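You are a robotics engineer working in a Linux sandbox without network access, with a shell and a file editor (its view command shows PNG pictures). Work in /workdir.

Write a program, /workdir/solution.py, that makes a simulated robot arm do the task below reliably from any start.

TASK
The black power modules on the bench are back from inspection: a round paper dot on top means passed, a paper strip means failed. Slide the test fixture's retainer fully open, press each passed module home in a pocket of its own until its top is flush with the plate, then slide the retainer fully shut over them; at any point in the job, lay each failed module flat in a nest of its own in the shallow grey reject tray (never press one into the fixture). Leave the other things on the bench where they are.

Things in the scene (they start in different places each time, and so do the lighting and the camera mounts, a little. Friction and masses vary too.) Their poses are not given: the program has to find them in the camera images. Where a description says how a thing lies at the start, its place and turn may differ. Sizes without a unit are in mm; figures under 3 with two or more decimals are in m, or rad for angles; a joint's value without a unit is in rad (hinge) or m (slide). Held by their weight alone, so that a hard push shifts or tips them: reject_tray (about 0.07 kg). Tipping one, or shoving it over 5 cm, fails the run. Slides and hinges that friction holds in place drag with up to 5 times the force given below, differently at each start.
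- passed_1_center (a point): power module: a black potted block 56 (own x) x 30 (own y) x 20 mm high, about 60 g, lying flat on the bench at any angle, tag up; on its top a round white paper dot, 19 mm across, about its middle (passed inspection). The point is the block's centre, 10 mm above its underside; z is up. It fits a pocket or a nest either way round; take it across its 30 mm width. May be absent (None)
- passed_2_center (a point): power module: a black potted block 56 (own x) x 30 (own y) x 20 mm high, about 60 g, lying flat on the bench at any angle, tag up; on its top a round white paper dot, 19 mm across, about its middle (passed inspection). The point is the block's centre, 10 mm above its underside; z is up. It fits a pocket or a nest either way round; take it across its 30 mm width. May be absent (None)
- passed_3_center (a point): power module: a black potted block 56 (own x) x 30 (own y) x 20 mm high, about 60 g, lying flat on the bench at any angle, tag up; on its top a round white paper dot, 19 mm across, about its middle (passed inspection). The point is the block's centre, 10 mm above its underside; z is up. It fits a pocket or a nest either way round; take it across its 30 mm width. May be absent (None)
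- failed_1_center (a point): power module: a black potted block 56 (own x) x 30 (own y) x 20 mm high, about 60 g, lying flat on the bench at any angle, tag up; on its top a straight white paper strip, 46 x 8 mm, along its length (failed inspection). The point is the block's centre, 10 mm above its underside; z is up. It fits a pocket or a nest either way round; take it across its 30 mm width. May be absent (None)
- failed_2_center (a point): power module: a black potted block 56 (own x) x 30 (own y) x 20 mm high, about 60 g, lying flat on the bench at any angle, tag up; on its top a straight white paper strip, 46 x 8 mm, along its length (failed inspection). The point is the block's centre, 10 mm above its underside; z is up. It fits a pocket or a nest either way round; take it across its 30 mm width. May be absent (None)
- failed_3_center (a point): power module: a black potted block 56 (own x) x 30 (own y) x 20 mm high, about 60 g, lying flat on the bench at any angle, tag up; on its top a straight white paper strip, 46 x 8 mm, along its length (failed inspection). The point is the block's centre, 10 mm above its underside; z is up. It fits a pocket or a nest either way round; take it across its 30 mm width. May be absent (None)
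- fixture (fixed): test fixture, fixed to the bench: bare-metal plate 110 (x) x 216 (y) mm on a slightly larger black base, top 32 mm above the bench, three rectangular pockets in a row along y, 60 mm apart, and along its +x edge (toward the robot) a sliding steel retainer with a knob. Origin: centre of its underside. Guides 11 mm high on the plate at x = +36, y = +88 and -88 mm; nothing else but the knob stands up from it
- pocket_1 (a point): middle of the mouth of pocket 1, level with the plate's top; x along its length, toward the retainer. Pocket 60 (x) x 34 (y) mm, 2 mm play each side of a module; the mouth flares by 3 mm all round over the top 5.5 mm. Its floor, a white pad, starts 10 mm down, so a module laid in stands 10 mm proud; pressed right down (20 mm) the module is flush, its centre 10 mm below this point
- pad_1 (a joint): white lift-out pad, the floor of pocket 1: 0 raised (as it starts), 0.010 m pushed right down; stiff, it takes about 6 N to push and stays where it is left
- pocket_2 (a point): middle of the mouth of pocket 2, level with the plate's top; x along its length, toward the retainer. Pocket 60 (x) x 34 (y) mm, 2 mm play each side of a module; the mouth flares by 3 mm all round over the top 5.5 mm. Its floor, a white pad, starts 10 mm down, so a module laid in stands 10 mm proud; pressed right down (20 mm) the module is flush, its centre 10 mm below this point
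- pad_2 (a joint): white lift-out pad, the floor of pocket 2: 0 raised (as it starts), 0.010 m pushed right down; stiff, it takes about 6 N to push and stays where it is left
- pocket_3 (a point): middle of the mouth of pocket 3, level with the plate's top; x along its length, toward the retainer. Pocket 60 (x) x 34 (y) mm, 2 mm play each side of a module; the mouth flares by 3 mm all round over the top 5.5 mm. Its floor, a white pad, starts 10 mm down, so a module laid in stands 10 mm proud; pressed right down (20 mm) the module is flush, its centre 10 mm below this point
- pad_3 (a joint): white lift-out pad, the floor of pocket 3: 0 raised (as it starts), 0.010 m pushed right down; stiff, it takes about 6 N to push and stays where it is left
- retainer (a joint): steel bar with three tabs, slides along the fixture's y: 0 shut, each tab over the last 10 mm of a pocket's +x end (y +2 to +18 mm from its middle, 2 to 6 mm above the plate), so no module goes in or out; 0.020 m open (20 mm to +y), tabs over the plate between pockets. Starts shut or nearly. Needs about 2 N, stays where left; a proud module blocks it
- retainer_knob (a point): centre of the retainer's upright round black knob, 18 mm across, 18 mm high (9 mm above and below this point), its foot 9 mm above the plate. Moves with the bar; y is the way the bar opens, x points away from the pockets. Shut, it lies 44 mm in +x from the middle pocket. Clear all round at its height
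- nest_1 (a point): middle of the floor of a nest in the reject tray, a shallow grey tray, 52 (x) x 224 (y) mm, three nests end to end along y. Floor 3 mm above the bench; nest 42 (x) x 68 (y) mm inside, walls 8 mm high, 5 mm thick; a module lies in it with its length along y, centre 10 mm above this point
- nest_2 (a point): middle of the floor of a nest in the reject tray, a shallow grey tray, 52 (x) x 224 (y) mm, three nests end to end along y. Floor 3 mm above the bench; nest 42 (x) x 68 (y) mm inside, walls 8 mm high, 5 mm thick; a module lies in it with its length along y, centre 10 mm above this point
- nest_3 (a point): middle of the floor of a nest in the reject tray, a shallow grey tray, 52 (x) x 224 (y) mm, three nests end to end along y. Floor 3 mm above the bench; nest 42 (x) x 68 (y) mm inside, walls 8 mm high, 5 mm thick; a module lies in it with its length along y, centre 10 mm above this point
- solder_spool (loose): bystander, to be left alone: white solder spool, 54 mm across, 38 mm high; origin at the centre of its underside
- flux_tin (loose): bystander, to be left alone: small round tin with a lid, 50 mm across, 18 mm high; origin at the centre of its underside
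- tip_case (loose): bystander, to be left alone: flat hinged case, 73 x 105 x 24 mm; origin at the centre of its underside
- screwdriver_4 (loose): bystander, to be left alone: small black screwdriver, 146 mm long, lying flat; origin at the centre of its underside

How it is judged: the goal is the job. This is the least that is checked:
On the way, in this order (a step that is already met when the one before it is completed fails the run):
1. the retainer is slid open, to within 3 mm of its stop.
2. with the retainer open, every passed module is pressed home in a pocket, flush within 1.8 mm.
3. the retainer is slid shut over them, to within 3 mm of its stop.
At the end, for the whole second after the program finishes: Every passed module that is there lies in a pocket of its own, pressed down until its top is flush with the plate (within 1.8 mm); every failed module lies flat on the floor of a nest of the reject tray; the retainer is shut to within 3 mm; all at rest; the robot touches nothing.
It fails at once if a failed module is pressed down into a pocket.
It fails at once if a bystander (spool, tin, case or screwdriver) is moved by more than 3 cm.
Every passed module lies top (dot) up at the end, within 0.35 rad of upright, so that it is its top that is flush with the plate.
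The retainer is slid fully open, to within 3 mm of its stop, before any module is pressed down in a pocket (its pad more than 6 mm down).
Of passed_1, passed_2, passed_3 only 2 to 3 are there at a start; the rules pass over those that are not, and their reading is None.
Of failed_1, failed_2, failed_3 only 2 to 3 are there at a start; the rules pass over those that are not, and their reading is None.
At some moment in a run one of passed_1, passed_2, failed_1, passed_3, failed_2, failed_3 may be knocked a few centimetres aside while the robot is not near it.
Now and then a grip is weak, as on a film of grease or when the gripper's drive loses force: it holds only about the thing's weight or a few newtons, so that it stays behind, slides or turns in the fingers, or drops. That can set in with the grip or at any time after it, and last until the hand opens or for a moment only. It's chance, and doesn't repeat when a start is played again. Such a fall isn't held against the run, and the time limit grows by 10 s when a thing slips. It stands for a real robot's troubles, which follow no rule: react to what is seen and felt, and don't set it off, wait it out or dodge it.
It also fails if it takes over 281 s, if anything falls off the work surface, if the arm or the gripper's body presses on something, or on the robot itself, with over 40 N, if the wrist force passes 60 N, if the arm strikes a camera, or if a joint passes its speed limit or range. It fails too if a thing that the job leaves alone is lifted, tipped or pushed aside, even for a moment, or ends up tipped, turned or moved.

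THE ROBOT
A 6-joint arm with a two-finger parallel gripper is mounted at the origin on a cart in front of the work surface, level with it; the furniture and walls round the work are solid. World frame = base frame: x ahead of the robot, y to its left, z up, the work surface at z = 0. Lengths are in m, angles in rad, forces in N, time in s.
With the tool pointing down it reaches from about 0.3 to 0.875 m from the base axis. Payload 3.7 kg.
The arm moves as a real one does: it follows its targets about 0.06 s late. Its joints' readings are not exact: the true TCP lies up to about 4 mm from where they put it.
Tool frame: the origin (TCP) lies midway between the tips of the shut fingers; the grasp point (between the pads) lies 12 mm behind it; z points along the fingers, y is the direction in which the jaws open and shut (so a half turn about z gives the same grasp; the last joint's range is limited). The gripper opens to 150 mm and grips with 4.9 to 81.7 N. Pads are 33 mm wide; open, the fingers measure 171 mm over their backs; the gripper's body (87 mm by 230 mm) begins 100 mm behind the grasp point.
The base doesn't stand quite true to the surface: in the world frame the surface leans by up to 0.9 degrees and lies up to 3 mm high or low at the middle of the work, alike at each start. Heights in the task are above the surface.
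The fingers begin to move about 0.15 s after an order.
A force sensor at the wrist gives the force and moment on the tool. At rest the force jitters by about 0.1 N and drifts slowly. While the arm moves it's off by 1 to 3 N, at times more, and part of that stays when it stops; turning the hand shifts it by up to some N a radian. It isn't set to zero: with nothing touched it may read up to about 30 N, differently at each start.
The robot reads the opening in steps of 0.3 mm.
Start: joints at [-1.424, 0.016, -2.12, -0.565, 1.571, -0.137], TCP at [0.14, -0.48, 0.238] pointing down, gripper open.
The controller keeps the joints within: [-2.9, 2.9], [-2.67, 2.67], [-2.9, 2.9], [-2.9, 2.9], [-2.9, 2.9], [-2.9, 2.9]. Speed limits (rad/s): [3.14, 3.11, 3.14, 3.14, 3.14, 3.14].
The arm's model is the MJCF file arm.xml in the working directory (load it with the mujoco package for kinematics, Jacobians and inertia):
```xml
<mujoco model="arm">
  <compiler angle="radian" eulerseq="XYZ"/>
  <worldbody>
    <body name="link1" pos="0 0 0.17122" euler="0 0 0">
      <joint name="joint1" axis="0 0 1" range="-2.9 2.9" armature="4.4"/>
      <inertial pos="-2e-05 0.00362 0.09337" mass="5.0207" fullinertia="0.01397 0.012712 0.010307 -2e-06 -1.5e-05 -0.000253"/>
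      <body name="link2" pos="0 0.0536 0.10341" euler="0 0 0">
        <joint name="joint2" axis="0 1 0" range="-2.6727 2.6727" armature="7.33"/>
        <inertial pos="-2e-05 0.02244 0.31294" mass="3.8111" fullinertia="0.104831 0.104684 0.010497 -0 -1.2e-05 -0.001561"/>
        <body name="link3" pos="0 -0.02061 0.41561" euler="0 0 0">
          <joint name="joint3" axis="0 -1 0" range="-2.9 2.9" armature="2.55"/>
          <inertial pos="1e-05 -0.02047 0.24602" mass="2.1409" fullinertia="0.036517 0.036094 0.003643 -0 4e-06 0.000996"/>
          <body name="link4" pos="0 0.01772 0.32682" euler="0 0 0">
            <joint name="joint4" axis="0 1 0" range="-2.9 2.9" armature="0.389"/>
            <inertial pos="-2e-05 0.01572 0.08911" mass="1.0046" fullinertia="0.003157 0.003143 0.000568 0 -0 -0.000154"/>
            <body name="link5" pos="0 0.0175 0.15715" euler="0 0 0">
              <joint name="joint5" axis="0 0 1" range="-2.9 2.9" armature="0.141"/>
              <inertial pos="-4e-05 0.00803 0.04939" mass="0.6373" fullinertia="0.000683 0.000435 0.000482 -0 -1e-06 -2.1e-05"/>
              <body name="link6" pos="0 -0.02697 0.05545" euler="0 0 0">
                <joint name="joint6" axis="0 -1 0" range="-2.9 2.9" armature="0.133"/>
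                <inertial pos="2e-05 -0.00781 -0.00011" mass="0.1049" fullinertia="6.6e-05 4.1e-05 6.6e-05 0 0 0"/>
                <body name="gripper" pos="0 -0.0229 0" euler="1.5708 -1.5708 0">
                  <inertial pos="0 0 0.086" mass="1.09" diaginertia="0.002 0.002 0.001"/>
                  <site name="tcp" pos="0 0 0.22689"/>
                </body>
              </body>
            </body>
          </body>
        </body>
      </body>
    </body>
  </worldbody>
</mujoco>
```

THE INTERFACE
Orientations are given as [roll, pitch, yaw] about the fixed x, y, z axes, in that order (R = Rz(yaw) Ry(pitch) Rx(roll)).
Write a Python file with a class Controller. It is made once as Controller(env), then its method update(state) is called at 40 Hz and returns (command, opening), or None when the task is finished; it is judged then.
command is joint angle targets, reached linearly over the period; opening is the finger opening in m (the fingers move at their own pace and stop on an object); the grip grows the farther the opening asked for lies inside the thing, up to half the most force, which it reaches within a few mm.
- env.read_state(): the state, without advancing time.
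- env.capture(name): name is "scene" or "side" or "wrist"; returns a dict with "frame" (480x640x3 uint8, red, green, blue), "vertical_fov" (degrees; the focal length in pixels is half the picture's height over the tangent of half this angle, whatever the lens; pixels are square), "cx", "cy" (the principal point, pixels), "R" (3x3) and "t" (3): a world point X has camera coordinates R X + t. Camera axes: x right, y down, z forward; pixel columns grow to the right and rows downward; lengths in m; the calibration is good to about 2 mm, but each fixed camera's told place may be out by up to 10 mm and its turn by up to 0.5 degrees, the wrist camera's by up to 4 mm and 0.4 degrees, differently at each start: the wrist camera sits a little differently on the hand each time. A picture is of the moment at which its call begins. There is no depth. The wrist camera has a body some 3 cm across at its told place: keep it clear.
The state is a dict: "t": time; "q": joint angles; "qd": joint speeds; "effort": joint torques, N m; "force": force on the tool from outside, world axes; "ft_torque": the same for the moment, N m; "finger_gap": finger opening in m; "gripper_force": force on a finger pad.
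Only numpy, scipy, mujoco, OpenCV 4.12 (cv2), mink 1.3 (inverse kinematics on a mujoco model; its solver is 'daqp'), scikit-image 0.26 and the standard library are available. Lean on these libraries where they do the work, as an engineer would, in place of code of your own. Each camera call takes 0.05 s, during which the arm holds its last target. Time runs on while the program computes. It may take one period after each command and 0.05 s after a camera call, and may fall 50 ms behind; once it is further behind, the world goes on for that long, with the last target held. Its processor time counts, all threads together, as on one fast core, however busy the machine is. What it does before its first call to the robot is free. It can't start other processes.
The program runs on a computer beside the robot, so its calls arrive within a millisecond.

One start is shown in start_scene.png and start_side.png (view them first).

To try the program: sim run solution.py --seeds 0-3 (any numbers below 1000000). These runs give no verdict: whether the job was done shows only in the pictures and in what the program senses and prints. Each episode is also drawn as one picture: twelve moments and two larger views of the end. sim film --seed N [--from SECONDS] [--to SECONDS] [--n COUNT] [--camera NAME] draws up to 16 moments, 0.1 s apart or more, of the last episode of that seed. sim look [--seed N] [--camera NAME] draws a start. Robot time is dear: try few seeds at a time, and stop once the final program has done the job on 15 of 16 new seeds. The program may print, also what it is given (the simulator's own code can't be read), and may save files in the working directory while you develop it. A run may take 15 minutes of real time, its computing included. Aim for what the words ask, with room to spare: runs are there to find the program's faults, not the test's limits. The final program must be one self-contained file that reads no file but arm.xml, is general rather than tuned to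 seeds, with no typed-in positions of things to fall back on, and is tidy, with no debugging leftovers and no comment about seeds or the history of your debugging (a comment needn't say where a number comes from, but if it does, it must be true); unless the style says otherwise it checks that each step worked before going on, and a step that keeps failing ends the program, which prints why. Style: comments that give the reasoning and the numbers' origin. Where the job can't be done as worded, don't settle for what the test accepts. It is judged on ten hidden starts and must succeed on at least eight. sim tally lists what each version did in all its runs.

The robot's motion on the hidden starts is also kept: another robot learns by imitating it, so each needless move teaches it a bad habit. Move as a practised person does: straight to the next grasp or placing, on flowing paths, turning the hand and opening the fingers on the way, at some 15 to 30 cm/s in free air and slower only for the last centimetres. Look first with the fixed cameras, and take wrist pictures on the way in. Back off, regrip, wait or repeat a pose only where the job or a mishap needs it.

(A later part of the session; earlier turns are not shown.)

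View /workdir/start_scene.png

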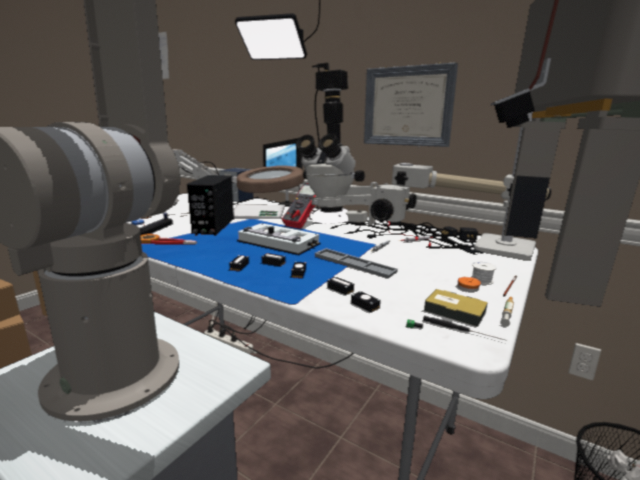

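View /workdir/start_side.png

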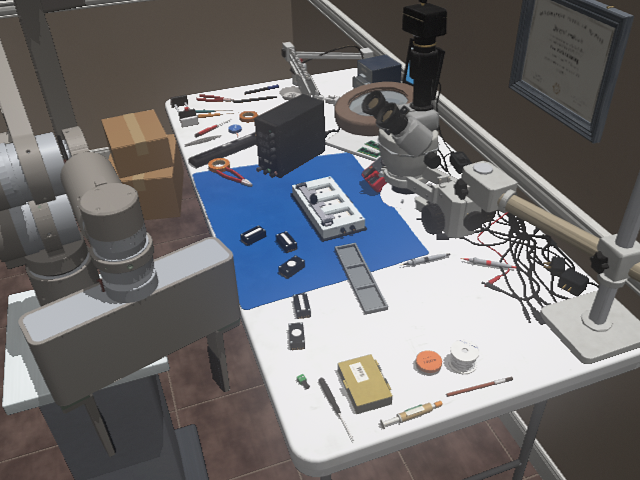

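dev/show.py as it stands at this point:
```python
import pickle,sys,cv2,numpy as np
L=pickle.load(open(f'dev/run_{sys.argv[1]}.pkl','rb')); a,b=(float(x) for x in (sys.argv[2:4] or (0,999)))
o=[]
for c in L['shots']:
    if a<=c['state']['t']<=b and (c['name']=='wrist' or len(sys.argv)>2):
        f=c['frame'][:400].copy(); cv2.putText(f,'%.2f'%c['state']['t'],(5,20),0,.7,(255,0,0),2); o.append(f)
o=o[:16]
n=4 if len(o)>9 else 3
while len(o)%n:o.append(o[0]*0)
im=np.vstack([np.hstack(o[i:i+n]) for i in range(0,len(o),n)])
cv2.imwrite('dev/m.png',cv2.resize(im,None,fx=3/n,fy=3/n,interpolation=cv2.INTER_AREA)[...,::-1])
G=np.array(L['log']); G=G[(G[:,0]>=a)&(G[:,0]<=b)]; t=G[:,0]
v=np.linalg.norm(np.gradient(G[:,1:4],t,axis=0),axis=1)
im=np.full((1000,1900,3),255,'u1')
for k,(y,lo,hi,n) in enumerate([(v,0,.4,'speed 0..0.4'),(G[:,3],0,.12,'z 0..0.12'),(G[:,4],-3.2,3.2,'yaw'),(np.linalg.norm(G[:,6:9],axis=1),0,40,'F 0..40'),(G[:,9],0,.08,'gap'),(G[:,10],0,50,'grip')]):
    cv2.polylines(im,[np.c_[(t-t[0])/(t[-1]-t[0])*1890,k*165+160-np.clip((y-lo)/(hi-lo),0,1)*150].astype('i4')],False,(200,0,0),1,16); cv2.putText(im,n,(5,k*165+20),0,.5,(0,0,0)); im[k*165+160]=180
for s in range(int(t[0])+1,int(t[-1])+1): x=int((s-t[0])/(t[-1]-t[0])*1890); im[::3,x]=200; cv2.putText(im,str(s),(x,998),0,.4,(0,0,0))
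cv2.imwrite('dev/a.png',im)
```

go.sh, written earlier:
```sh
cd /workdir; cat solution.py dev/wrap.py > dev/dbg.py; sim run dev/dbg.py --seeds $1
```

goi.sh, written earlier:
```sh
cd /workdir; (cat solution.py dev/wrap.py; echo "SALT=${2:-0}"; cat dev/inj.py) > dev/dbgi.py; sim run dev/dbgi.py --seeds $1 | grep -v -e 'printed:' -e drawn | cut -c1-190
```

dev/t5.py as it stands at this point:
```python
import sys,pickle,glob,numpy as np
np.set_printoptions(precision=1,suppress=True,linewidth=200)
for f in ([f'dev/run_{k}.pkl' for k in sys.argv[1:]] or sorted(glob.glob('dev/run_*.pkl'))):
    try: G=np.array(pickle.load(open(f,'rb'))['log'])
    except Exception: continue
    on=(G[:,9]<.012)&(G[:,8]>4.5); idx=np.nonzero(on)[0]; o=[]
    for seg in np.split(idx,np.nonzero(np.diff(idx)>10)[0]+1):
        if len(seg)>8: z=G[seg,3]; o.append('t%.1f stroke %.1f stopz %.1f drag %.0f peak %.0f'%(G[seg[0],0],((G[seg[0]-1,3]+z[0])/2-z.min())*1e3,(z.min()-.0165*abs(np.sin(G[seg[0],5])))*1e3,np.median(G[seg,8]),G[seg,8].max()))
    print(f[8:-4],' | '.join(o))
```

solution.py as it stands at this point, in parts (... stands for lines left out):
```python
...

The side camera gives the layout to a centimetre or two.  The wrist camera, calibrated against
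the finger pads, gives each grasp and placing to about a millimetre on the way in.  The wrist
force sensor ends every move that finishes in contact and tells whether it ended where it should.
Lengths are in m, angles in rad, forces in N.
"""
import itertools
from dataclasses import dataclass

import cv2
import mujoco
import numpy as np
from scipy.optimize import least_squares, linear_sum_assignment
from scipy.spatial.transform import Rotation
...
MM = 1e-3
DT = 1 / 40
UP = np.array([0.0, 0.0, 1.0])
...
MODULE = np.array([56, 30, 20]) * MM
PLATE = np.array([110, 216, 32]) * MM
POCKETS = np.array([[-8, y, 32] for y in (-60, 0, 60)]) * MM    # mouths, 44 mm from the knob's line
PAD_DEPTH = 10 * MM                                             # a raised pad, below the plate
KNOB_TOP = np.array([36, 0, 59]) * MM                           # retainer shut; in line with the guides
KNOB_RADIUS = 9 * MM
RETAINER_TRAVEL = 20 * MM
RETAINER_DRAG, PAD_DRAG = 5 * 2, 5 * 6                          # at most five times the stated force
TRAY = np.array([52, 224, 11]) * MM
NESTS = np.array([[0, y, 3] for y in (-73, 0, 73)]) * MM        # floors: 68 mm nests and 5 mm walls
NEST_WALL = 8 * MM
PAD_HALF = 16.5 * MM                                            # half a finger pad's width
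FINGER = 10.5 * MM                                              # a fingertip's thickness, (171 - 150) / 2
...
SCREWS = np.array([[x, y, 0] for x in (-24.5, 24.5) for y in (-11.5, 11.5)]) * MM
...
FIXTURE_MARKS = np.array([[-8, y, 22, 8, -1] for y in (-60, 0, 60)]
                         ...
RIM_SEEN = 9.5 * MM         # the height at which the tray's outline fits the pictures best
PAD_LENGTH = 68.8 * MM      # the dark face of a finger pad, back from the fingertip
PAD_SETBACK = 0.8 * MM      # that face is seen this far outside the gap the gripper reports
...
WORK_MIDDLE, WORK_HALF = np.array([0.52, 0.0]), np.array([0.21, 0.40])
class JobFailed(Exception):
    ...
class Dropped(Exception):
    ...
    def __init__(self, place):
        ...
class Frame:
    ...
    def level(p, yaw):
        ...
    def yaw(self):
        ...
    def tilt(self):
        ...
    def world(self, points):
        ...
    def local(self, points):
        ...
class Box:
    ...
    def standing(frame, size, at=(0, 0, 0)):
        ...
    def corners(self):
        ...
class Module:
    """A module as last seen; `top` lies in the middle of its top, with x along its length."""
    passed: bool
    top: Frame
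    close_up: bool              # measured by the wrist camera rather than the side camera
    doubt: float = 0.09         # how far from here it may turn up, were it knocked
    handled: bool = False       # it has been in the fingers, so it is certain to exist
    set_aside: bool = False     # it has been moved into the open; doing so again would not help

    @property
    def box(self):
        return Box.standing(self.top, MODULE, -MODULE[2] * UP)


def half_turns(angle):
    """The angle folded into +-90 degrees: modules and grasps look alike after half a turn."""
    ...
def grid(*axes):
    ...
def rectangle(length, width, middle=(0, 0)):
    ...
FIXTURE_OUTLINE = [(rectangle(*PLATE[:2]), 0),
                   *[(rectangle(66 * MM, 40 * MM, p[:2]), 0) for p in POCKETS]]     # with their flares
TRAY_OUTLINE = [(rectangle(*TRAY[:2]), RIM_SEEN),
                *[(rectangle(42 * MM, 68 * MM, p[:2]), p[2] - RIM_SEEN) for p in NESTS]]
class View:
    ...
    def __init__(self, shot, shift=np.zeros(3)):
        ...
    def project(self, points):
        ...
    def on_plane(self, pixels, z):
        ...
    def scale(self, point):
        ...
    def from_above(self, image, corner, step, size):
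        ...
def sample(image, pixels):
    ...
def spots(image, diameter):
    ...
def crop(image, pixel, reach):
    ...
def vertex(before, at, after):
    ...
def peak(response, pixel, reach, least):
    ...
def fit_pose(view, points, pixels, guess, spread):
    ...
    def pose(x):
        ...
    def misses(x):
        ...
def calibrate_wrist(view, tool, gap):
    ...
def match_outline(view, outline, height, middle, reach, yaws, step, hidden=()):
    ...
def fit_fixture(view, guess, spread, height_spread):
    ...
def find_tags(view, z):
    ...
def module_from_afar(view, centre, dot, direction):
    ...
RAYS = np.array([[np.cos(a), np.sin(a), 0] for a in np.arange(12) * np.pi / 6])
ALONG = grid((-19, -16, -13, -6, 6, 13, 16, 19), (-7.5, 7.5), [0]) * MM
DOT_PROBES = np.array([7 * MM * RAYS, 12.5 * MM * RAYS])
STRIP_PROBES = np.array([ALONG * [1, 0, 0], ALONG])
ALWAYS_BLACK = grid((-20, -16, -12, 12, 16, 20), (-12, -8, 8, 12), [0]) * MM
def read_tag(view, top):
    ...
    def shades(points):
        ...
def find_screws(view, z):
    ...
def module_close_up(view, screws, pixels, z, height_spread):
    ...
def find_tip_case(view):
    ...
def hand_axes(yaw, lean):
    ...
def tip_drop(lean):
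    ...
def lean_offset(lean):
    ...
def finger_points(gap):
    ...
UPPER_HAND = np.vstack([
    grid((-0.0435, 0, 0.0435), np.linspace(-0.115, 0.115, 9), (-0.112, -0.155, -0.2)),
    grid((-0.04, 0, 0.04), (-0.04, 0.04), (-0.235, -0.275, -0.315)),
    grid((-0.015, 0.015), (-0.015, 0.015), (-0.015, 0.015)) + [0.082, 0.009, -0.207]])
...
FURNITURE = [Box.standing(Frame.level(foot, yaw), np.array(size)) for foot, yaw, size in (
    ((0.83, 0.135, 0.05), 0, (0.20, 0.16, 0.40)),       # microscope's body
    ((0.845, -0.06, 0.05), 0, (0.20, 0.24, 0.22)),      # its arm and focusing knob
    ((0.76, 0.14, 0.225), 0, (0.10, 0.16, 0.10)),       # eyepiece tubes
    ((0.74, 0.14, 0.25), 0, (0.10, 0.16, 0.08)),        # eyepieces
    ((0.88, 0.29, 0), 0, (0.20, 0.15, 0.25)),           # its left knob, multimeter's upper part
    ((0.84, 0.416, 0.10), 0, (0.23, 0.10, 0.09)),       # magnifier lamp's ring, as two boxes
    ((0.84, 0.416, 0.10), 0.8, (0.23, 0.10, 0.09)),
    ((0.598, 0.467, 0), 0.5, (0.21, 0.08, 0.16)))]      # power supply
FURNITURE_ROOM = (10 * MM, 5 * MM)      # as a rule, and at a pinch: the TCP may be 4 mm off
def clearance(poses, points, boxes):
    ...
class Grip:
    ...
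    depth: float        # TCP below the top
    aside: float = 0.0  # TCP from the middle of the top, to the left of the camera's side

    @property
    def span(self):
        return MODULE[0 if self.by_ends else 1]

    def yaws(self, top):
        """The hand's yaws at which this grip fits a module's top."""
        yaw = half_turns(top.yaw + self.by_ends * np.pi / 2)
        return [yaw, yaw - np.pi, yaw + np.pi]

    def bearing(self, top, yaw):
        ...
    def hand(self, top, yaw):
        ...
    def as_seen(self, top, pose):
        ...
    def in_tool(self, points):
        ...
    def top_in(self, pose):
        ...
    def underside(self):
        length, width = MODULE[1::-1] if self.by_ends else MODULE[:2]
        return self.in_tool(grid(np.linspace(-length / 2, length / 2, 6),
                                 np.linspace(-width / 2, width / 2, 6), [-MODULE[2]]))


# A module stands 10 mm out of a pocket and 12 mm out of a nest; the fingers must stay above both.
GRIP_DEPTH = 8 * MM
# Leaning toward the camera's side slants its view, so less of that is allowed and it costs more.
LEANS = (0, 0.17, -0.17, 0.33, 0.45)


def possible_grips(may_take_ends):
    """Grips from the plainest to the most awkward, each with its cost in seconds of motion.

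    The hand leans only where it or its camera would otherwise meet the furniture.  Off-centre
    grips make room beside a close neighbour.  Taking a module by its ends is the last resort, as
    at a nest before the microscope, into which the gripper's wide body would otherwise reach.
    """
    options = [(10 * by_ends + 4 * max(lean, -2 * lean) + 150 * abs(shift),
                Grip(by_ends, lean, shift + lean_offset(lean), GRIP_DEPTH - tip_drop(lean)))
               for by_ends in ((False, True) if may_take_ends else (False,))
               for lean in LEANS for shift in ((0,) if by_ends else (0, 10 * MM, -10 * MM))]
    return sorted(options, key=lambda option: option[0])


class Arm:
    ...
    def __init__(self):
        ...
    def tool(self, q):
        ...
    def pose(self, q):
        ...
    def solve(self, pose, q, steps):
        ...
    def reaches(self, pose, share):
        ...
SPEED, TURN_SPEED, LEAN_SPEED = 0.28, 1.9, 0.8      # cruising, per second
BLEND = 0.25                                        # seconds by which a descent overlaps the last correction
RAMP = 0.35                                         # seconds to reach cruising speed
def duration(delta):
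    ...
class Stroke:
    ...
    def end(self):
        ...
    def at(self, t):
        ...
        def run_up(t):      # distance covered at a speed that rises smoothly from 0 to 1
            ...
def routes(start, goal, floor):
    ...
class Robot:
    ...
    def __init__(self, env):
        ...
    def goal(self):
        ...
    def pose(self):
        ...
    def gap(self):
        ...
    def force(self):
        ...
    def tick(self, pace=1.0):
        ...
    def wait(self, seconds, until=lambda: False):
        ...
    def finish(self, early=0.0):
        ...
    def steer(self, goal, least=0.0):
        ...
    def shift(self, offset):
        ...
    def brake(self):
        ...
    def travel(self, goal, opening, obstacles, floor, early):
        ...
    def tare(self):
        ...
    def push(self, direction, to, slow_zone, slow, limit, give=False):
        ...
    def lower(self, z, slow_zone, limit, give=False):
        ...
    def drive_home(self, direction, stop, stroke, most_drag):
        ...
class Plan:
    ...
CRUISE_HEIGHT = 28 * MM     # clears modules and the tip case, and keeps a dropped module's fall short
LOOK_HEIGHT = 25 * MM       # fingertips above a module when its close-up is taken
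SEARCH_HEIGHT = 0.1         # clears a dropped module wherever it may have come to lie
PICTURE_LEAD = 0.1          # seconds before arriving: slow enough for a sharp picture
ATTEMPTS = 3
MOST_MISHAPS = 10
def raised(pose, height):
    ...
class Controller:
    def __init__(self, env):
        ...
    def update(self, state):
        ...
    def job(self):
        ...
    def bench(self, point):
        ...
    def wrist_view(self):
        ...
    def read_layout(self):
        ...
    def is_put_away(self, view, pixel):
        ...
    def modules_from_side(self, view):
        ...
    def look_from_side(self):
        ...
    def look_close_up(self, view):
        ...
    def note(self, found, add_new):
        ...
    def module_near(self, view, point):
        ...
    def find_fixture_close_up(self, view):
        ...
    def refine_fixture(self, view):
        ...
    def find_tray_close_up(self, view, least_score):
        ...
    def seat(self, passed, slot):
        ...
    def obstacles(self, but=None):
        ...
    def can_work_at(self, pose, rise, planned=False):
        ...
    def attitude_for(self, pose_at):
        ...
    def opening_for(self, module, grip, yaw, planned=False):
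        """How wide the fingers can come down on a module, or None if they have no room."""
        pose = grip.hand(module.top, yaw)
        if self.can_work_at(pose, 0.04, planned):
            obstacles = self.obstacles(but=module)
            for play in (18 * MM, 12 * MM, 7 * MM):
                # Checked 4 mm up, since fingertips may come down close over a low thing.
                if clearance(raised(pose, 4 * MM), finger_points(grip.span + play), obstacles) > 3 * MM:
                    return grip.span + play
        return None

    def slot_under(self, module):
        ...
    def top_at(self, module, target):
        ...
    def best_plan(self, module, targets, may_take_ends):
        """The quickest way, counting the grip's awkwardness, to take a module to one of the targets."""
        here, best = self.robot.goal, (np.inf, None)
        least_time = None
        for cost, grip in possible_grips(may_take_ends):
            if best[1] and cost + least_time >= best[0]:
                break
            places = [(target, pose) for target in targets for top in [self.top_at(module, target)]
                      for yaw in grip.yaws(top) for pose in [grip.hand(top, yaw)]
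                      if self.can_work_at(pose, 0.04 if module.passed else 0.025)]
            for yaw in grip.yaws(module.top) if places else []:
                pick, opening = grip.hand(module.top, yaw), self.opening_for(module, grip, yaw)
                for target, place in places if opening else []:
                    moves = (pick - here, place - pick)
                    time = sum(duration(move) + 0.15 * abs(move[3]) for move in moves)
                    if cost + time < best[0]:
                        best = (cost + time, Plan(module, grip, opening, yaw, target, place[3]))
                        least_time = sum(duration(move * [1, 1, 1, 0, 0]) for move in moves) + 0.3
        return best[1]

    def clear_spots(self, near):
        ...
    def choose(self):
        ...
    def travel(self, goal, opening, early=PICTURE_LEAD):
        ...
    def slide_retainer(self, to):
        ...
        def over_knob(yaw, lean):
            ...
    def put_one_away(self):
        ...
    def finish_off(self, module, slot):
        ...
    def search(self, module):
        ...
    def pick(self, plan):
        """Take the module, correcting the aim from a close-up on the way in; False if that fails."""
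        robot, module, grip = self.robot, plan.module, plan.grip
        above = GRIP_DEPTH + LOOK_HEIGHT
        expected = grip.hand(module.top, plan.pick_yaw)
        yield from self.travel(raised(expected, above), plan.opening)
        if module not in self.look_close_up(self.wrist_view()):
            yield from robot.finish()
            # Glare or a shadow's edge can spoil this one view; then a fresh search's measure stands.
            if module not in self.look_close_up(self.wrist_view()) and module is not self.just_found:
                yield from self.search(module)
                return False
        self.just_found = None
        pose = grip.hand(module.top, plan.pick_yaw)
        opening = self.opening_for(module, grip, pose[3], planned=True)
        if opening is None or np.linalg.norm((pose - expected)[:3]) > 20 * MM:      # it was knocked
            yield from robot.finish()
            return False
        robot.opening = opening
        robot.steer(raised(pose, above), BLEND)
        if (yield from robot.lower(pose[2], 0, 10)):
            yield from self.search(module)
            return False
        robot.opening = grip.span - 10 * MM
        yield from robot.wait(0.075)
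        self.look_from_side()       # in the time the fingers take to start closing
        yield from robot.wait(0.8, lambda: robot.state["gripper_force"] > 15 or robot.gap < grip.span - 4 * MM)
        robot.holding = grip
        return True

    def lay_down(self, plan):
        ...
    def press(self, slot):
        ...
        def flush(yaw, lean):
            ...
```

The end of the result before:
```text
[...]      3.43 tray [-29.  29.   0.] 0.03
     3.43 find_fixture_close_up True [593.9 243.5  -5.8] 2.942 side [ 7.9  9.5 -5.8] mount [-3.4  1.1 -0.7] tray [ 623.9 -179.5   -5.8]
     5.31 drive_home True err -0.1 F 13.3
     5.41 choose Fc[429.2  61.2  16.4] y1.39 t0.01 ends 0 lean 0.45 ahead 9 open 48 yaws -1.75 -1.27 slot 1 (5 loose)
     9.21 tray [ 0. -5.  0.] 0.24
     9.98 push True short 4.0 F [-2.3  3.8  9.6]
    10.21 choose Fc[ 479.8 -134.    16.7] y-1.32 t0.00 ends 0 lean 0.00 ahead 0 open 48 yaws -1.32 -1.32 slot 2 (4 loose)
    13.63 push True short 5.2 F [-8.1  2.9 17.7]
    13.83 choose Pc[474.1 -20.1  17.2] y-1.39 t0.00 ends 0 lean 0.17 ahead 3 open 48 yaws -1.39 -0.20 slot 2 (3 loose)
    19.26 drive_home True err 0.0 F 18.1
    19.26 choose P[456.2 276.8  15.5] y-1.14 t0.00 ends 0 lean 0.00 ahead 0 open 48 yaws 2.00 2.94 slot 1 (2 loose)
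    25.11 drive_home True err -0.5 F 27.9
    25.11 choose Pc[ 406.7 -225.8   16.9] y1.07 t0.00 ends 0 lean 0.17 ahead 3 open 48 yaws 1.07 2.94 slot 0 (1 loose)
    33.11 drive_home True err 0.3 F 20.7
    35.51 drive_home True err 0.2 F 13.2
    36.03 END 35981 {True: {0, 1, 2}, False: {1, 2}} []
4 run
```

```bash
cd /workdir && python dev/t5.py 86456 36339 48631 35981; cat > dev/ends.py <<'E'
import sys,pickle,cv2,numpy as np
rows=[]
for k in sys.argv[1:]:
    L=pickle.load(open(f'dev/run_{k}.pkl','rb')); s,w=L['shots'][-2:]
    a=cv2.resize(s['frame'][150:420,170:570,::-1],None,fx=2,fy=2,interpolation=cv2.INTER_CUBIC); b=cv2.resize(w['frame'][100:380,180:460,::-1],(540,540))
    im=np.hstack([a,b]); cv2.putText(im,k,(5,25),0,.9,(0,0,255),2); rows.append(im)
if len(rows)%2: rows.append(0*rows[0])
cv2.imwrite('dev/m.png',cv2.resize(np.vstack([np.hstack(rows[i:i+2]) for i in range(0,len(rows),2)]),None,fx=.75,fy=.75,interpolation=cv2.INTER_AREA))
E
python dev/ends.py 86456 36339 48631 35981
```

View /workdir/dev/m.png

```text
86456 t18.9 stroke 10.7 stopz 27.4 drag 12 peak 22 | t24.9 stroke 10.3 stopz 26.3 drag 12 peak 22
36339 t25.9 stroke 9.7 stopz 27.3 drag 12 peak 29 | t33.2 stroke 9.8 stopz 26.7 drag 12 peak 27
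48631 t18.1 stroke 10.3 stopz 29.3 drag 12 peak 26 | t23.4 stroke 10.3 stopz 29.6 drag 12 peak 29
35981 t18.6 stroke 10.3 stopz 26.5 drag 10 peak 18 | t24.5 stroke 10.0 stopz 26.5 drag 11 peak 28 | t32.3 stroke 10.8 stopz 25.3 drag 12 peak 22
```

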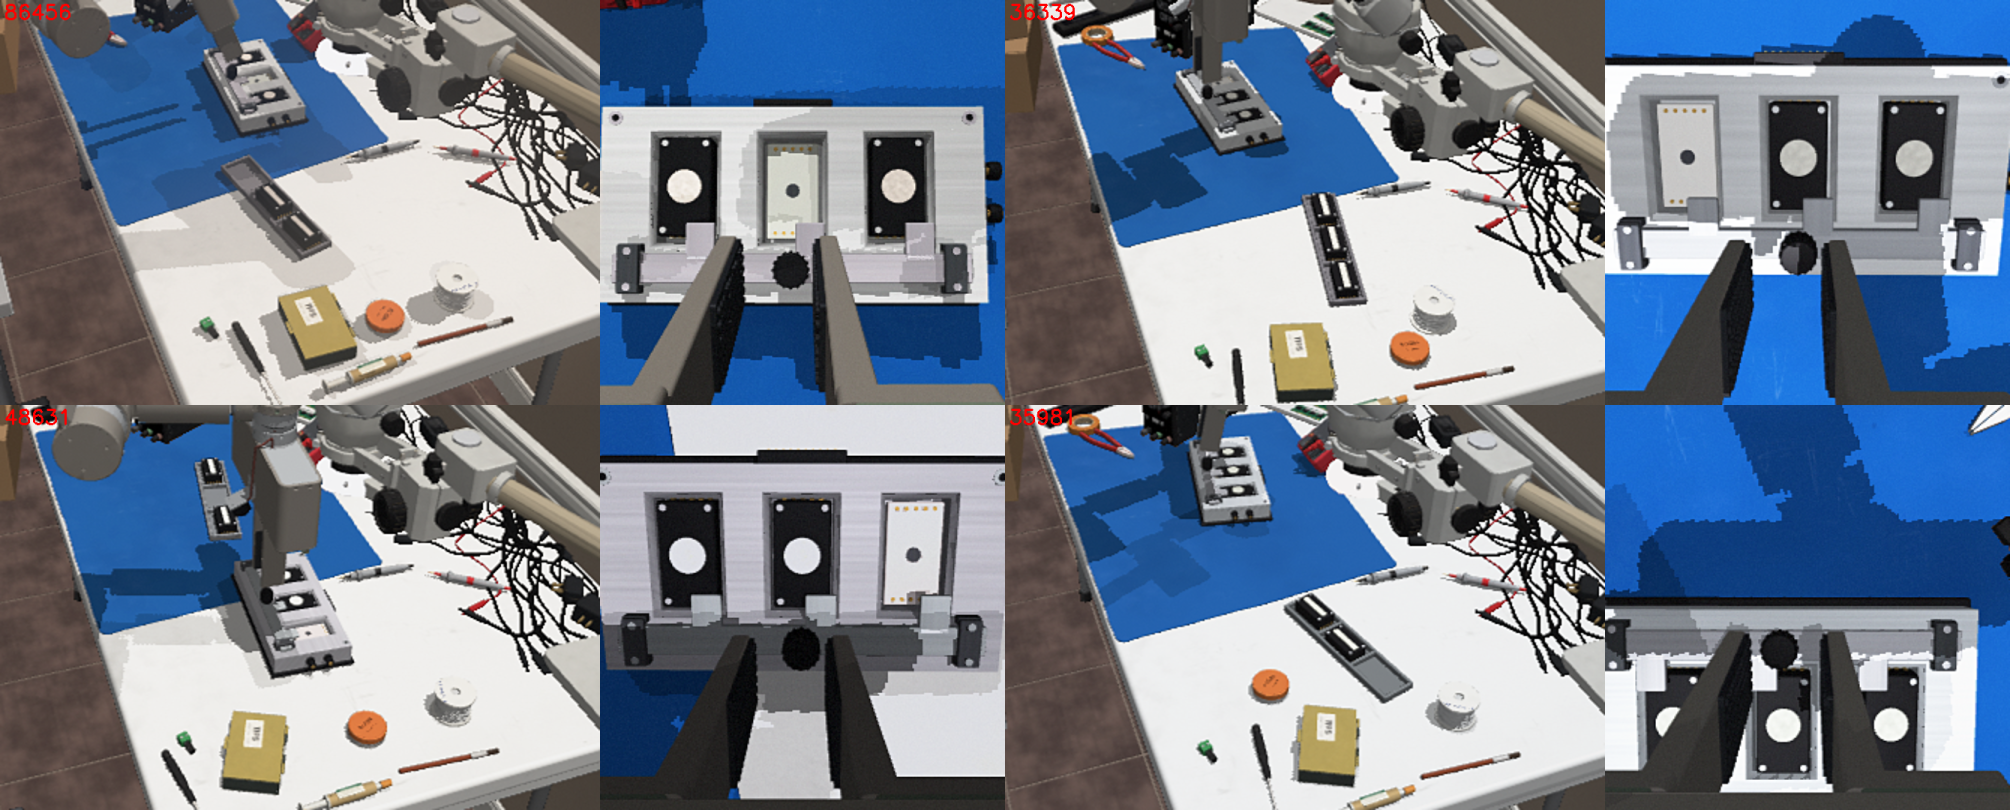

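```bash
cd /workdir && python - <<'E'
s=open('solution.py').read()
a='''        yield from robot.wait(0.8, lambda: robot.state["gripper_force"] > 15 or robot.gap < grip.span - 4 * MM)
'''
assert a in s
s=s.replace(a,'''        yield from robot.wait(0.8, lambda: robot.state["gripper_force"] > 15
                              or robot.gap < grip.span - 4 * MM)
''')
open('solution.py','w').write(s)
E
bash dev/go.sh 14; bash dev/goi.sh 29-30
```

```text
seed 14: ran (43.06 s, 0.11 s of it while the program computed)
  peaks (forces smoothed over 0.04 s; joint_speed as a share of its limit): {'wrist_N': 27.94, 'joint_speed': 0.69}
     2.36 tray [8. 5. 0.] 0.25
     2.36 find_fixture_close_up True [ 584.  -139.7   -2.7] -3.009 side [ 4.   4.3 -2.7] mount [ 0.4 -1.3  1.6] tray [662.  166.3  -2.7]
     4.23 drive_home True err 0.4 F 12.5
     4.33 choose F[452.9 183.   16.9] y-0.93 t0.00 ends 1 lean 0.45 ahead 9 open 74 yaws 0.64 0.15 slot 1 (5 loose)
     8.06 tray [7. 5. 0.] 0.18
     8.78 push True short 5.8 F [-1.9 -0.8  7. ]
     9.01 choose Pc[395.5 327.9  14. ] y-0.66 t0.00 ends 0 lean 0.00 ahead 0 open 48 yaws -0.66 0.13 slot 0 (4 loose)
    15.96 drive_home True err -0.0 F 25.4
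    15.96 choose P[ 432.6 -115.2   16.3] y0.60 t0.00 ends 0 lean 0.00 ahead 0 open 48 yaws 0.60 0.13 slot 1 (3 loose)
    21.36 drive_home True err -0.6 F 23.8
    21.36 choose Pc[ 466.5 -208.3   16.4] y0.47 t0.00 ends 0 lean 0.00 ahead 0 open 48 yaws 0.47 0.13 slot 2 (2 loose)
    24.13 search Pc[ 467.8 -208.8   15.7] y0.47 t0.00
    24.13 put_one_away MISHAP
    24.13 choose Pc[ 467.8 -208.8   15.7] y0.47 t0.00 ends 0 lean 0.00 ahead 0 open 48 yaws 0.47 0.13 slot 2 (2 loose)
    28.93 drive_home True err -0.8 F 19.9
    28.93 choose Fc[447.4  50.8  15.7] y1.51 t0.00 ends 0 lean 0.00 ahead 0 open 48 yaws 1.51 1.57 slot [520.   50.   15.9] (1 loose)
    32.71 push True short 5.4 F [-11.8   0.7  26.9]
    32.91 choose Fc[520.2  50.1  16.5] y-1.57 t0.00 ends 1 lean 0.45 ahead 9 open 74 yaws 0.00 0.13 slot 2 (1 loose)
    36.33 tray [-2. -2.  0.] 0.13
    37.16 push True short 2.8 F [-2.3 -2.2  8.3]
    41.13 drive_home True err 0.2 F 12.7
    41.66 END 62910 {True: {0, 1, 2}, False: {1, 2}} []
1 run
seed 29: ran (13.0 s, 0.12 s of it while the program computed)
  peaks (forces smoothed over 0.04 s; joint_speed as a share of its limit): {'wrist_N': 16.78, 'joint_speed': 0.63}
     3.17 find_fixture_close_up True [587.4 137.1  -5.2] 3.044 side [ 1.4 -3.9 -5.2] mount [ 0.8 -1.1  2.8] tray [ 568.4 -164.9   -3.3]
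     5.33 drive_home True err 1.5 F 14.0
     5.42 choose F[408.1 134.1  15.9] y1.49 t0.00 ends 0 lean 0.00 ahead 0 open 48 yaws -1.65 -1.66 slot 2 (4 loose)
     8.07 INJECT
     8.62 brake DROP [517.9 -14.7  37.1]
    Stopping: a module that slipped cannot be found with its tag up.
    11.55 END 82431 {True: set(), False: set()} ['Fc[ 436.1 -186.9   15.6] y-0.87 t0.00', 'Pc[452.1  25.4  15.1] y0.98 t0.00', 'P[410.7 299.7  15.5] y1.20 t0.00', 'F[497.3  12.9  20. ] y1.53
seed 30: ran (28.97 s, 0.12 s of it while the program computed)
  peaks (forces smoothed over 0.04 s; joint_speed as a share of its limit): {'wrist_N': 19.29, 'joint_speed': 0.73}
     3.33 tray [-1.  2.  0.] 0.22
     3.33 find_fixture_close_up True [650.4 152.   -5.1] -3.112 side [ 1.4 -1.  -5.1] mount [ 0.5 -0.4 -0.7] tray [ 593.4 -103.    -5.1]
     5.80 drive_home True err 1.4 F 17.5
     5.90 choose F[476.7  77.5  16.3] y-0.12 t0.00 ends 0 lean 0.00 ahead 0 open 48 yaws -0.12 1.32 slot 1 (4 loose)
     8.40 INJECT
     8.95 brake DROP [590.6 -98.6  35.9]
     9.30 search Fc[555.8 -52.9  14.8] y1.26 t0.00
     9.30 put_one_away MISHAP
     9.30 choose Fc[555.8 -52.9  14.8] y1.26 t0.00 ends 0 lean 0.00 ahead 0 open 48 yaws 1.26 1.32 slot 1 (4 loose)
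    11.18 search Fc[555.8 -52.9  15.8] y1.26 t0.00
    11.18 put_one_away MISHAP
    11.18 choose Fc[555.8 -52.9  15.8] y1.26 t0.00 ends 0 lean 0.00 ahead 0 open 48 yaws 1.26 1.32 slot 1 (4 loose)
    13.00 search Fc[555.8 -52.9  15.6] y1.26 t0.00
    13.00 put_one_away MISHAP
    13.00 choose Fc[555.8 -52.9  15.6] y1.26 t0.00 ends 0 lean 0.00 ahead 0 open 48 yaws 1.26 1.32 slot 1 (4 loose)
    14.80 search Fc[555.8 -52.9  15.6] y1.26 t0.00
    14.80 put_one_away MISHAP
    14.80 choose Fc[555.8 -52.9  15.6] y1.26 t0.00 ends 0 lean 0.00 ahead 0 open 48 yaws 1.26 1.32 slot 1 (4 loose)
    16.60 search Fc[555.7 -53.   15.6] y1.26 t0.00
    16.60 put_one_away MISHAP
    16.60 choose Fc[555.7 -53.   15.6] y1.26 t0.00 ends 0 lean 0.00 ahead 0 open 48 yaws 1.26 1.32 slot 1 (4 loose)
    18.43 search Fc[555.8 -52.9  15.7] y1.26 t0.00
    18.43 put_one_away MISHAP
    18.43 choose Fc[555.8 -52.9  15.7] y1.26 t0.00 ends 0 lean 0.00 ahead 0 open 48 yaws 1.26 1.32 slot 1 (4 loose)
    20.23 search Fc[555.7 -52.9  15.6] y1.26 t0.00
    20.23 put_one_away MISHAP
    20.23 choose Fc[555.7 -52.9  15.6] y1.26 t0.00 ends 0 lean 0.00 ahead 0 open 48 yaws 1.26 1.32 slot 1 (4 loose)
    22.02 search Fc[555.7 -53.   15.4] y1.26 t0.00
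    22.02 put_one_away MISHAP
    22.02 choose Fc[555.7 -53.   15.4] y1.26 t0.00 ends 0 lean 0.00 ahead 0 open 48 yaws 1.26 1.32 slot 1 (4 loose)
    23.88 search Fc[555.8 -52.9  15.6] y1.26 t0.00
    23.88 put_one_away MISHAP
    23.88 choose Fc[555.8 -52.9  15.6] y1.26 t0.00 ends 0 lean 0.00 ahead 0 open 48 yaws 1.26 1.32 slot 1 (4 loose)
    25.68 search Fc[555.8 -53.   15.5] y1.26 t0.00
    25.68 put_one_away MISHAP
    25.68 choose Fc[555.8 -53.   15.5] y1.26 t0.00 ends 0 lean 0.00 ahead 0 open 48 yaws 1.26 1.32 slot 1 (4 loose)
    27.52 search Fc[555.8 -52.9  15.7] y1.26 t0.00
    27.52 put_one_away MISHAP
    Stopping: the modules keep slipping or will not go into their places.
    27.52 END 33844 {True: set(), False: set()} ['Pc[420.1  -3.5  15.1] y0.35 t0.00', 'P[423.6 164.2  14.9] y-0.24 t0.00', 'Fc[437.3 254.9  12.2] y-0.77 t0.00', 'Fc[555.8 -52.9  15.7] y1.26 
2 run
```

```bash
cd /workdir && cat dev/inj.py; python dev/show.py 82431 7 14; cp dev/m.png dev/m0.png; cp dev/a.png dev/m1.png; python dev/show.py 33844 8 13.1
```

View /workdir/dev/m0.png

View /workdir/dev/m.png

```text

# fault injection: let go of each module once, at a random share of its carry
_C2=Controller; _ld=_C.lay_down; _I={'until':-1,'at':None,'n':0}
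def _lay(self,plan):
    if not hasattr(self,'rng'): self.rng=np.random.default_rng(int(abs(self.fixture.p[1])*1e3)//10+int(SALT))
    if not getattr(plan.module,'done',0):
        plan.module.done=1; a=self.robot.goal[:2]; b=self.top_at(plan.module,plan.target).p[:2]
        _I['at']=(b,np.linalg.norm(a-b)*self.rng.uniform(0,1)**2+.002)
    yield from _ld(self,plan)
_C.lay_down=_lay
class Controller(_C2):
    def update(s,st):
        r=_C2.update(s,st)
        if r and _I['at'] and np.linalg.norm(s.robot.pose[:2]-_I['at'][0])<_I['at'][1]+.03:
            _I['at']=None; _I['until']=st['t']+.15; _I['g']=st['finger_gap']+.003; print(_t(),'INJECT')
        return (r[0],_I['g']) if r and st['t']<_I['until'] else r
```

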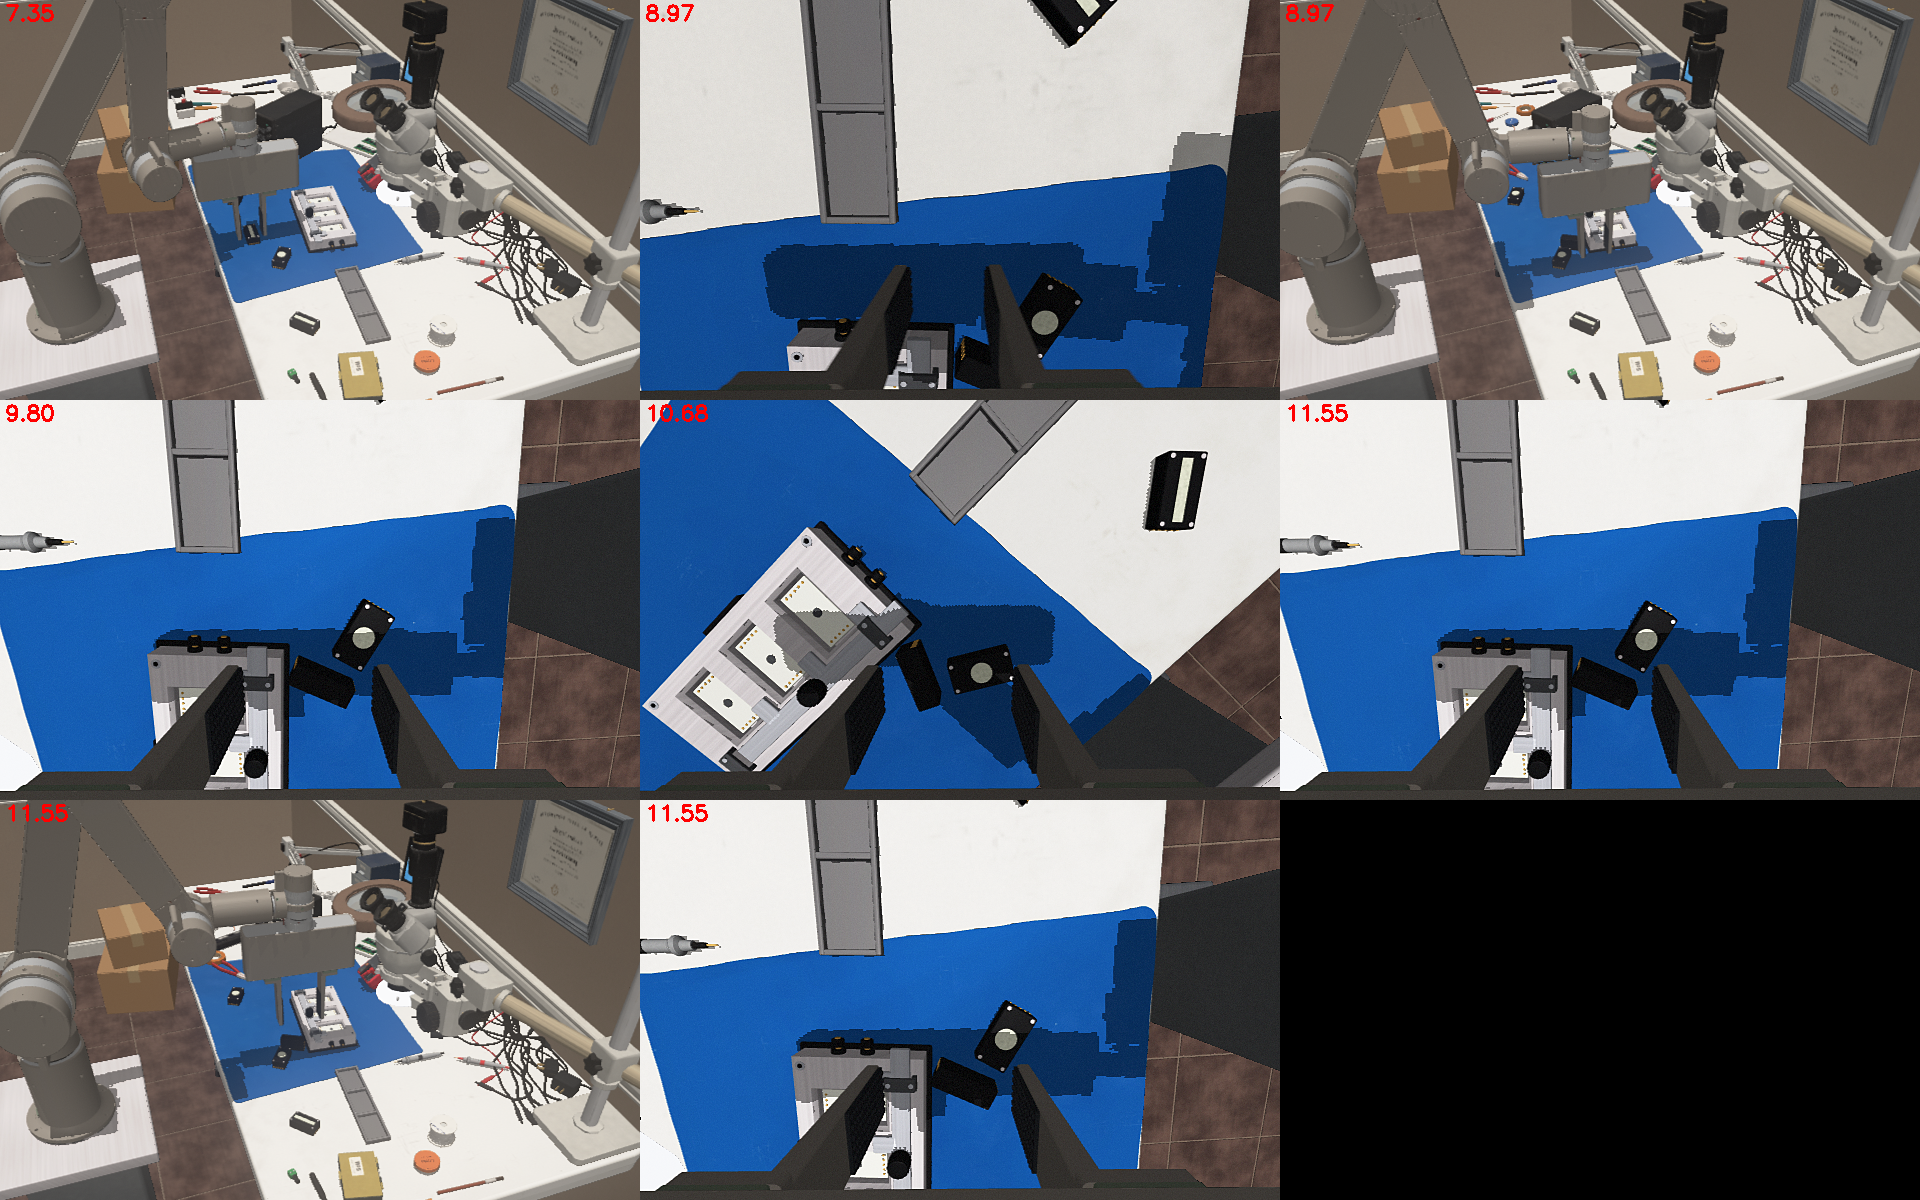

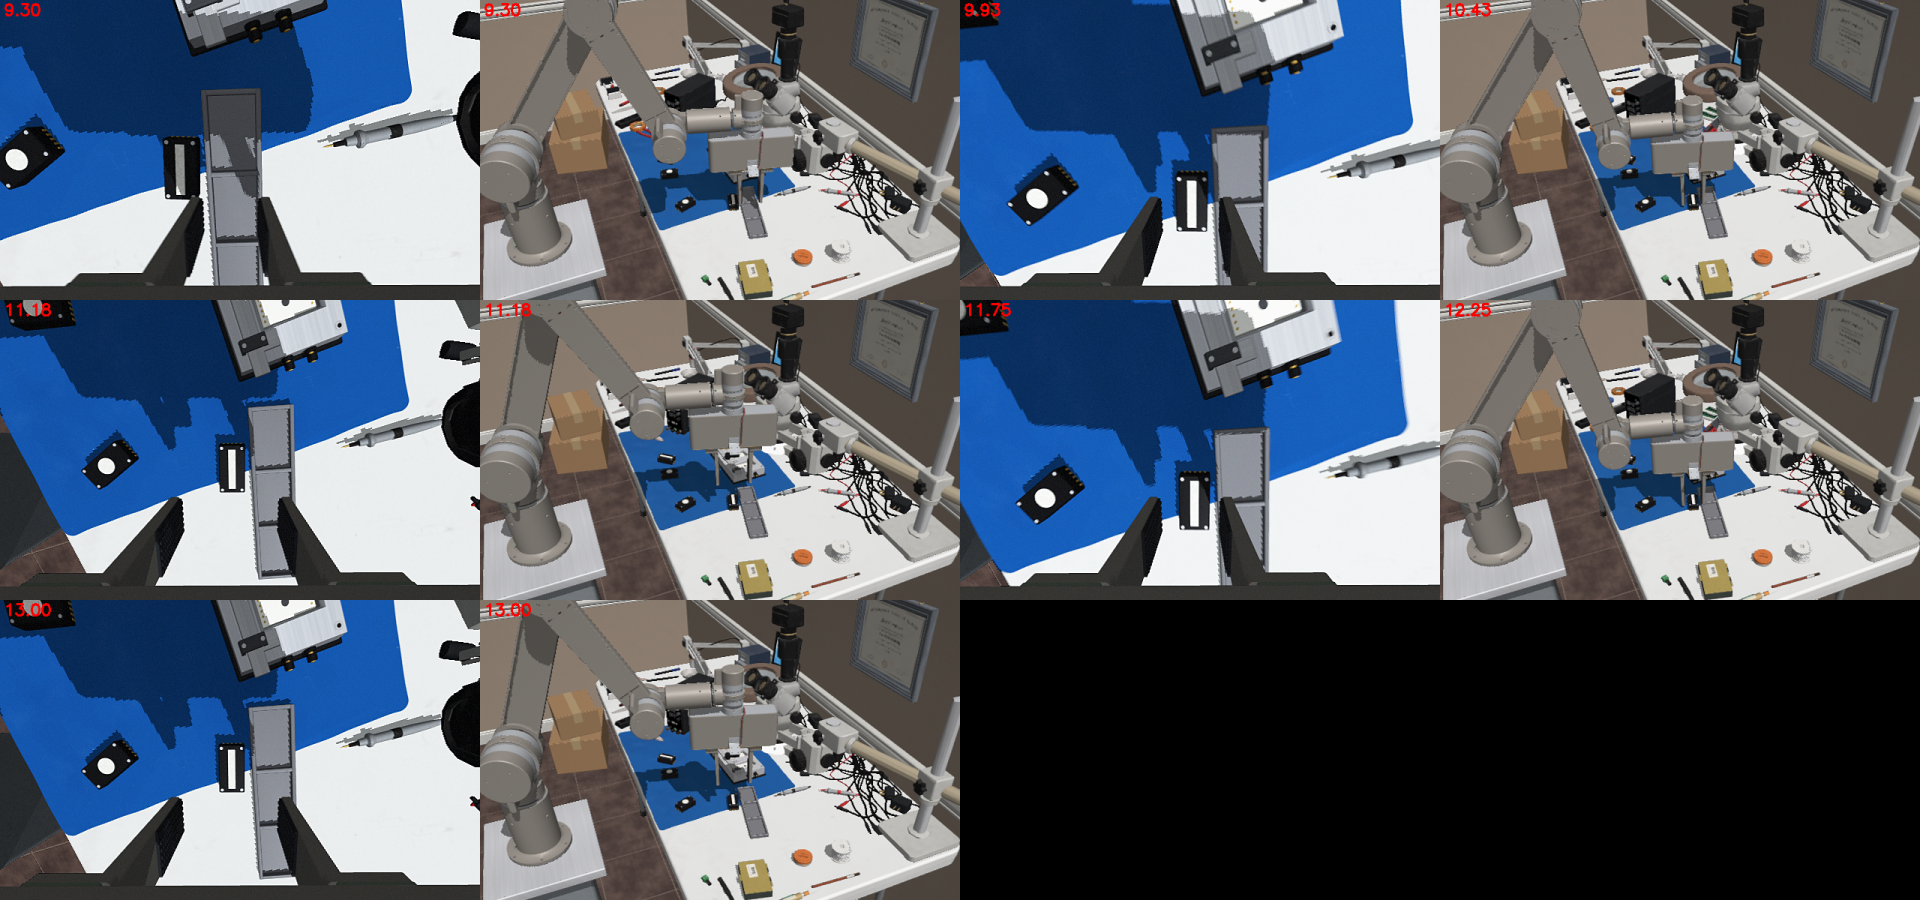

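```bash
cd /workdir && python - <<'E'
s=open('solution.py').read()
def rep(a,b):
    global s
    assert s.count(a)==1,(a,s.count(a))
    s=s.replace(a,b)
rep('from dataclasses import dataclass','from dataclasses import dataclass, field')
rep('''doing so again would not help
''','''doing so again would not help
    bumps: list = field(default_factory=list)       # kinds of grip at which a finger met something
''')
rep('''    def yaws(self, top):''','''    @property
    def kind(self):
        """Grips of one kind bring the fingertips down in much the same places."""
        return self.by_ends, round((self.depth + tip_drop(self.lean)) / MM)

    def yaws(self, top):''')
rep('''GRIP_DEPTH = 8 * MM
''','''GRIP_DEPTH = 8 * MM
SHALLOW_DEPTH = 4 * MM      # keeps the fingers above the tray's wall at a module dropped beside it
''')
rep('def possible_grips(may_take_ends):','def possible_grips(may_take_ends, bumps):')
rep('''    grips make room beside a close neighbour.  Taking a module by its ends is the last resort, as
    at a nest before the microscope, into which the gripper's wide body would otherwise reach.
    """
    options = [(10 * by_ends + 4 * max(lean, -2 * lean) + 150 * abs(shift),
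                Grip(by_ends, lean, shift + lean_offset(lean), GRIP_DEPTH - tip_drop(lean)))
               for by_ends in ((False, True) if may_take_ends else (False,))
               for lean in LEANS for shift in ((0,) if by_ends else (0, 10 * MM, -10 * MM))]
    return sorted(options, key=lambda option: option[0])
''','''    and shallow grips make room beside a close neighbour.  Taking a module by its ends is the last
    resort, as at a nest before the microscope, which the gripper's wide body would otherwise hit.
    """
    options = []
    for by_ends, lean in itertools.product((False, True) if may_take_ends else (False,), LEANS):
        for shift, depth in ((0, GRIP_DEPTH), (0, SHALLOW_DEPTH), (10 * MM, GRIP_DEPTH), (-10 * MM, GRIP_DEPTH)
                             )[:2 if by_ends else 4]:
            grip = Grip(by_ends, lean, shift + lean_offset(lean), depth - tip_drop(lean))
            cost = 10 * by_ends + 4 * max(lean, -2 * lean) + 150 * abs(shift) + 750 * (GRIP_DEPTH - depth)
            options.append((cost + 12 * bumps.count(grip.kind), grip))
    return sorted(options, key=lambda option: option[0])
''')
rep('''        for shift, depth in ((0, GRIP_DEPTH), (0, SHALLOW_DEPTH), (10 * MM, GRIP_DEPTH), (-10 * MM, GRIP_DEPTH)
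                             )[:2 if by_ends else 4]:
''','''        off_centre = [] if by_ends else [(10 * MM, GRIP_DEPTH), (-10 * MM, GRIP_DEPTH)]
        for shift, depth in [(0, GRIP_DEPTH), (0, SHALLOW_DEPTH)] + off_centre:
''')
rep('possible_grips(may_take_ends):','possible_grips(may_take_ends, module.bumps):')
rep('''                # Checked 4 mm up, since fingertips may come down close over a low thing.
                if clearance(raised(pose, 4 * MM), finger_points(grip.span + play), obstacles) > 3 * MM:''','''                if clearance(pose, finger_points(grip.span + play), obstacles) > 3 * MM:''')
rep('''        if (yield from robot.lower(pose[2], 0, 10)):
            yield from self.search(module)''','''        if (yield from robot.lower(pose[2], 0, 10)):
            module.bumps.append(grip.kind)
            yield from self.search(module)''')
rep('''        above = GRIP_DEPTH + LOOK_HEIGHT
''','''        above = grip.depth + tip_drop(grip.lean) + LOOK_HEIGHT
''')
open('solution.py','w').write(s)
E
bash dev/goi.sh 30 | grep -v "^ *[0-9.]* tray"
```

```text
seed 30: ran (29.87 s)
  peaks (forces smoothed over 0.04 s; joint_speed as a share of its limit): {'wrist_N': 18.82, 'joint_speed': 0.73}
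     3.20 find_fixture_close_up True [650.5 152.1  -5.2] -3.112 side [ 1.5 -0.9 -5.2] mount [ 0.5 -0.4 -0.7] tray [ 593.5 -102.9   -5.2]
     5.65 drive_home True err 1.5 F 17.2
     5.75 choose F[476.6  77.6  16.3] y-0.12 t0.00 ends 0 lean 0.00 ahead 0 open 48 yaws -0.12 1.32 slot 1 (4 loose)
     8.25 INJECT
     8.80 brake DROP [590.6 -98.6  36. ]
     9.15 search Fc[555.8 -52.4  15.2] y1.25 t0.00
     9.15 put_one_away MISHAP
     9.15 choose Fc[555.8 -52.4  15.2] y1.25 t0.00 ends 0 lean 0.00 ahead 0 open 48 yaws 1.25 1.32 slot 1 (4 loose)
    11.90 push True short 4.8 F [-4.3  1.8 11.2]
    12.10 choose Fc[437.1 255.1  11.8] y-0.77 t0.00 ends 0 lean 0.00 ahead 0 open 48 yaws 2.37 1.32 slot 2 (3 loose)
    15.60 INJECT
    16.15 brake DROP [551.7  62.1  48.5]
    16.50 search Fc[534.9 123.6  14.9] y-1.18 t0.00
    16.50 put_one_away MISHAP
    16.50 choose Fc[534.9 123.6  14.9] y-1.18 t0.00 ends 0 lean 0.00 ahead 0 open 48 yaws 1.96 1.32 slot 2 (3 loose)
    19.82 push True short 6.0 F [-3.4  1.4 16.4]
    20.02 choose Pc[419.9  -4.   15.3] y0.35 t0.00 ends 0 lean 0.45 ahead 9 open 48 yaws -2.79 0.03 slot 0 (2 loose)
    25.05 INJECT
    25.60 brake DROP [665.3 212.5  66. ]
    Stopping: a module that slipped cannot be found with its tag up.
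    28.43 END 33844 {True: set(), False: {1, 2}} ['Pc[420.7 166.   14.5] y-0.22 t0.00', 'P[663.8 209.5  20. ] y0.35 t0.00']
1 run
```

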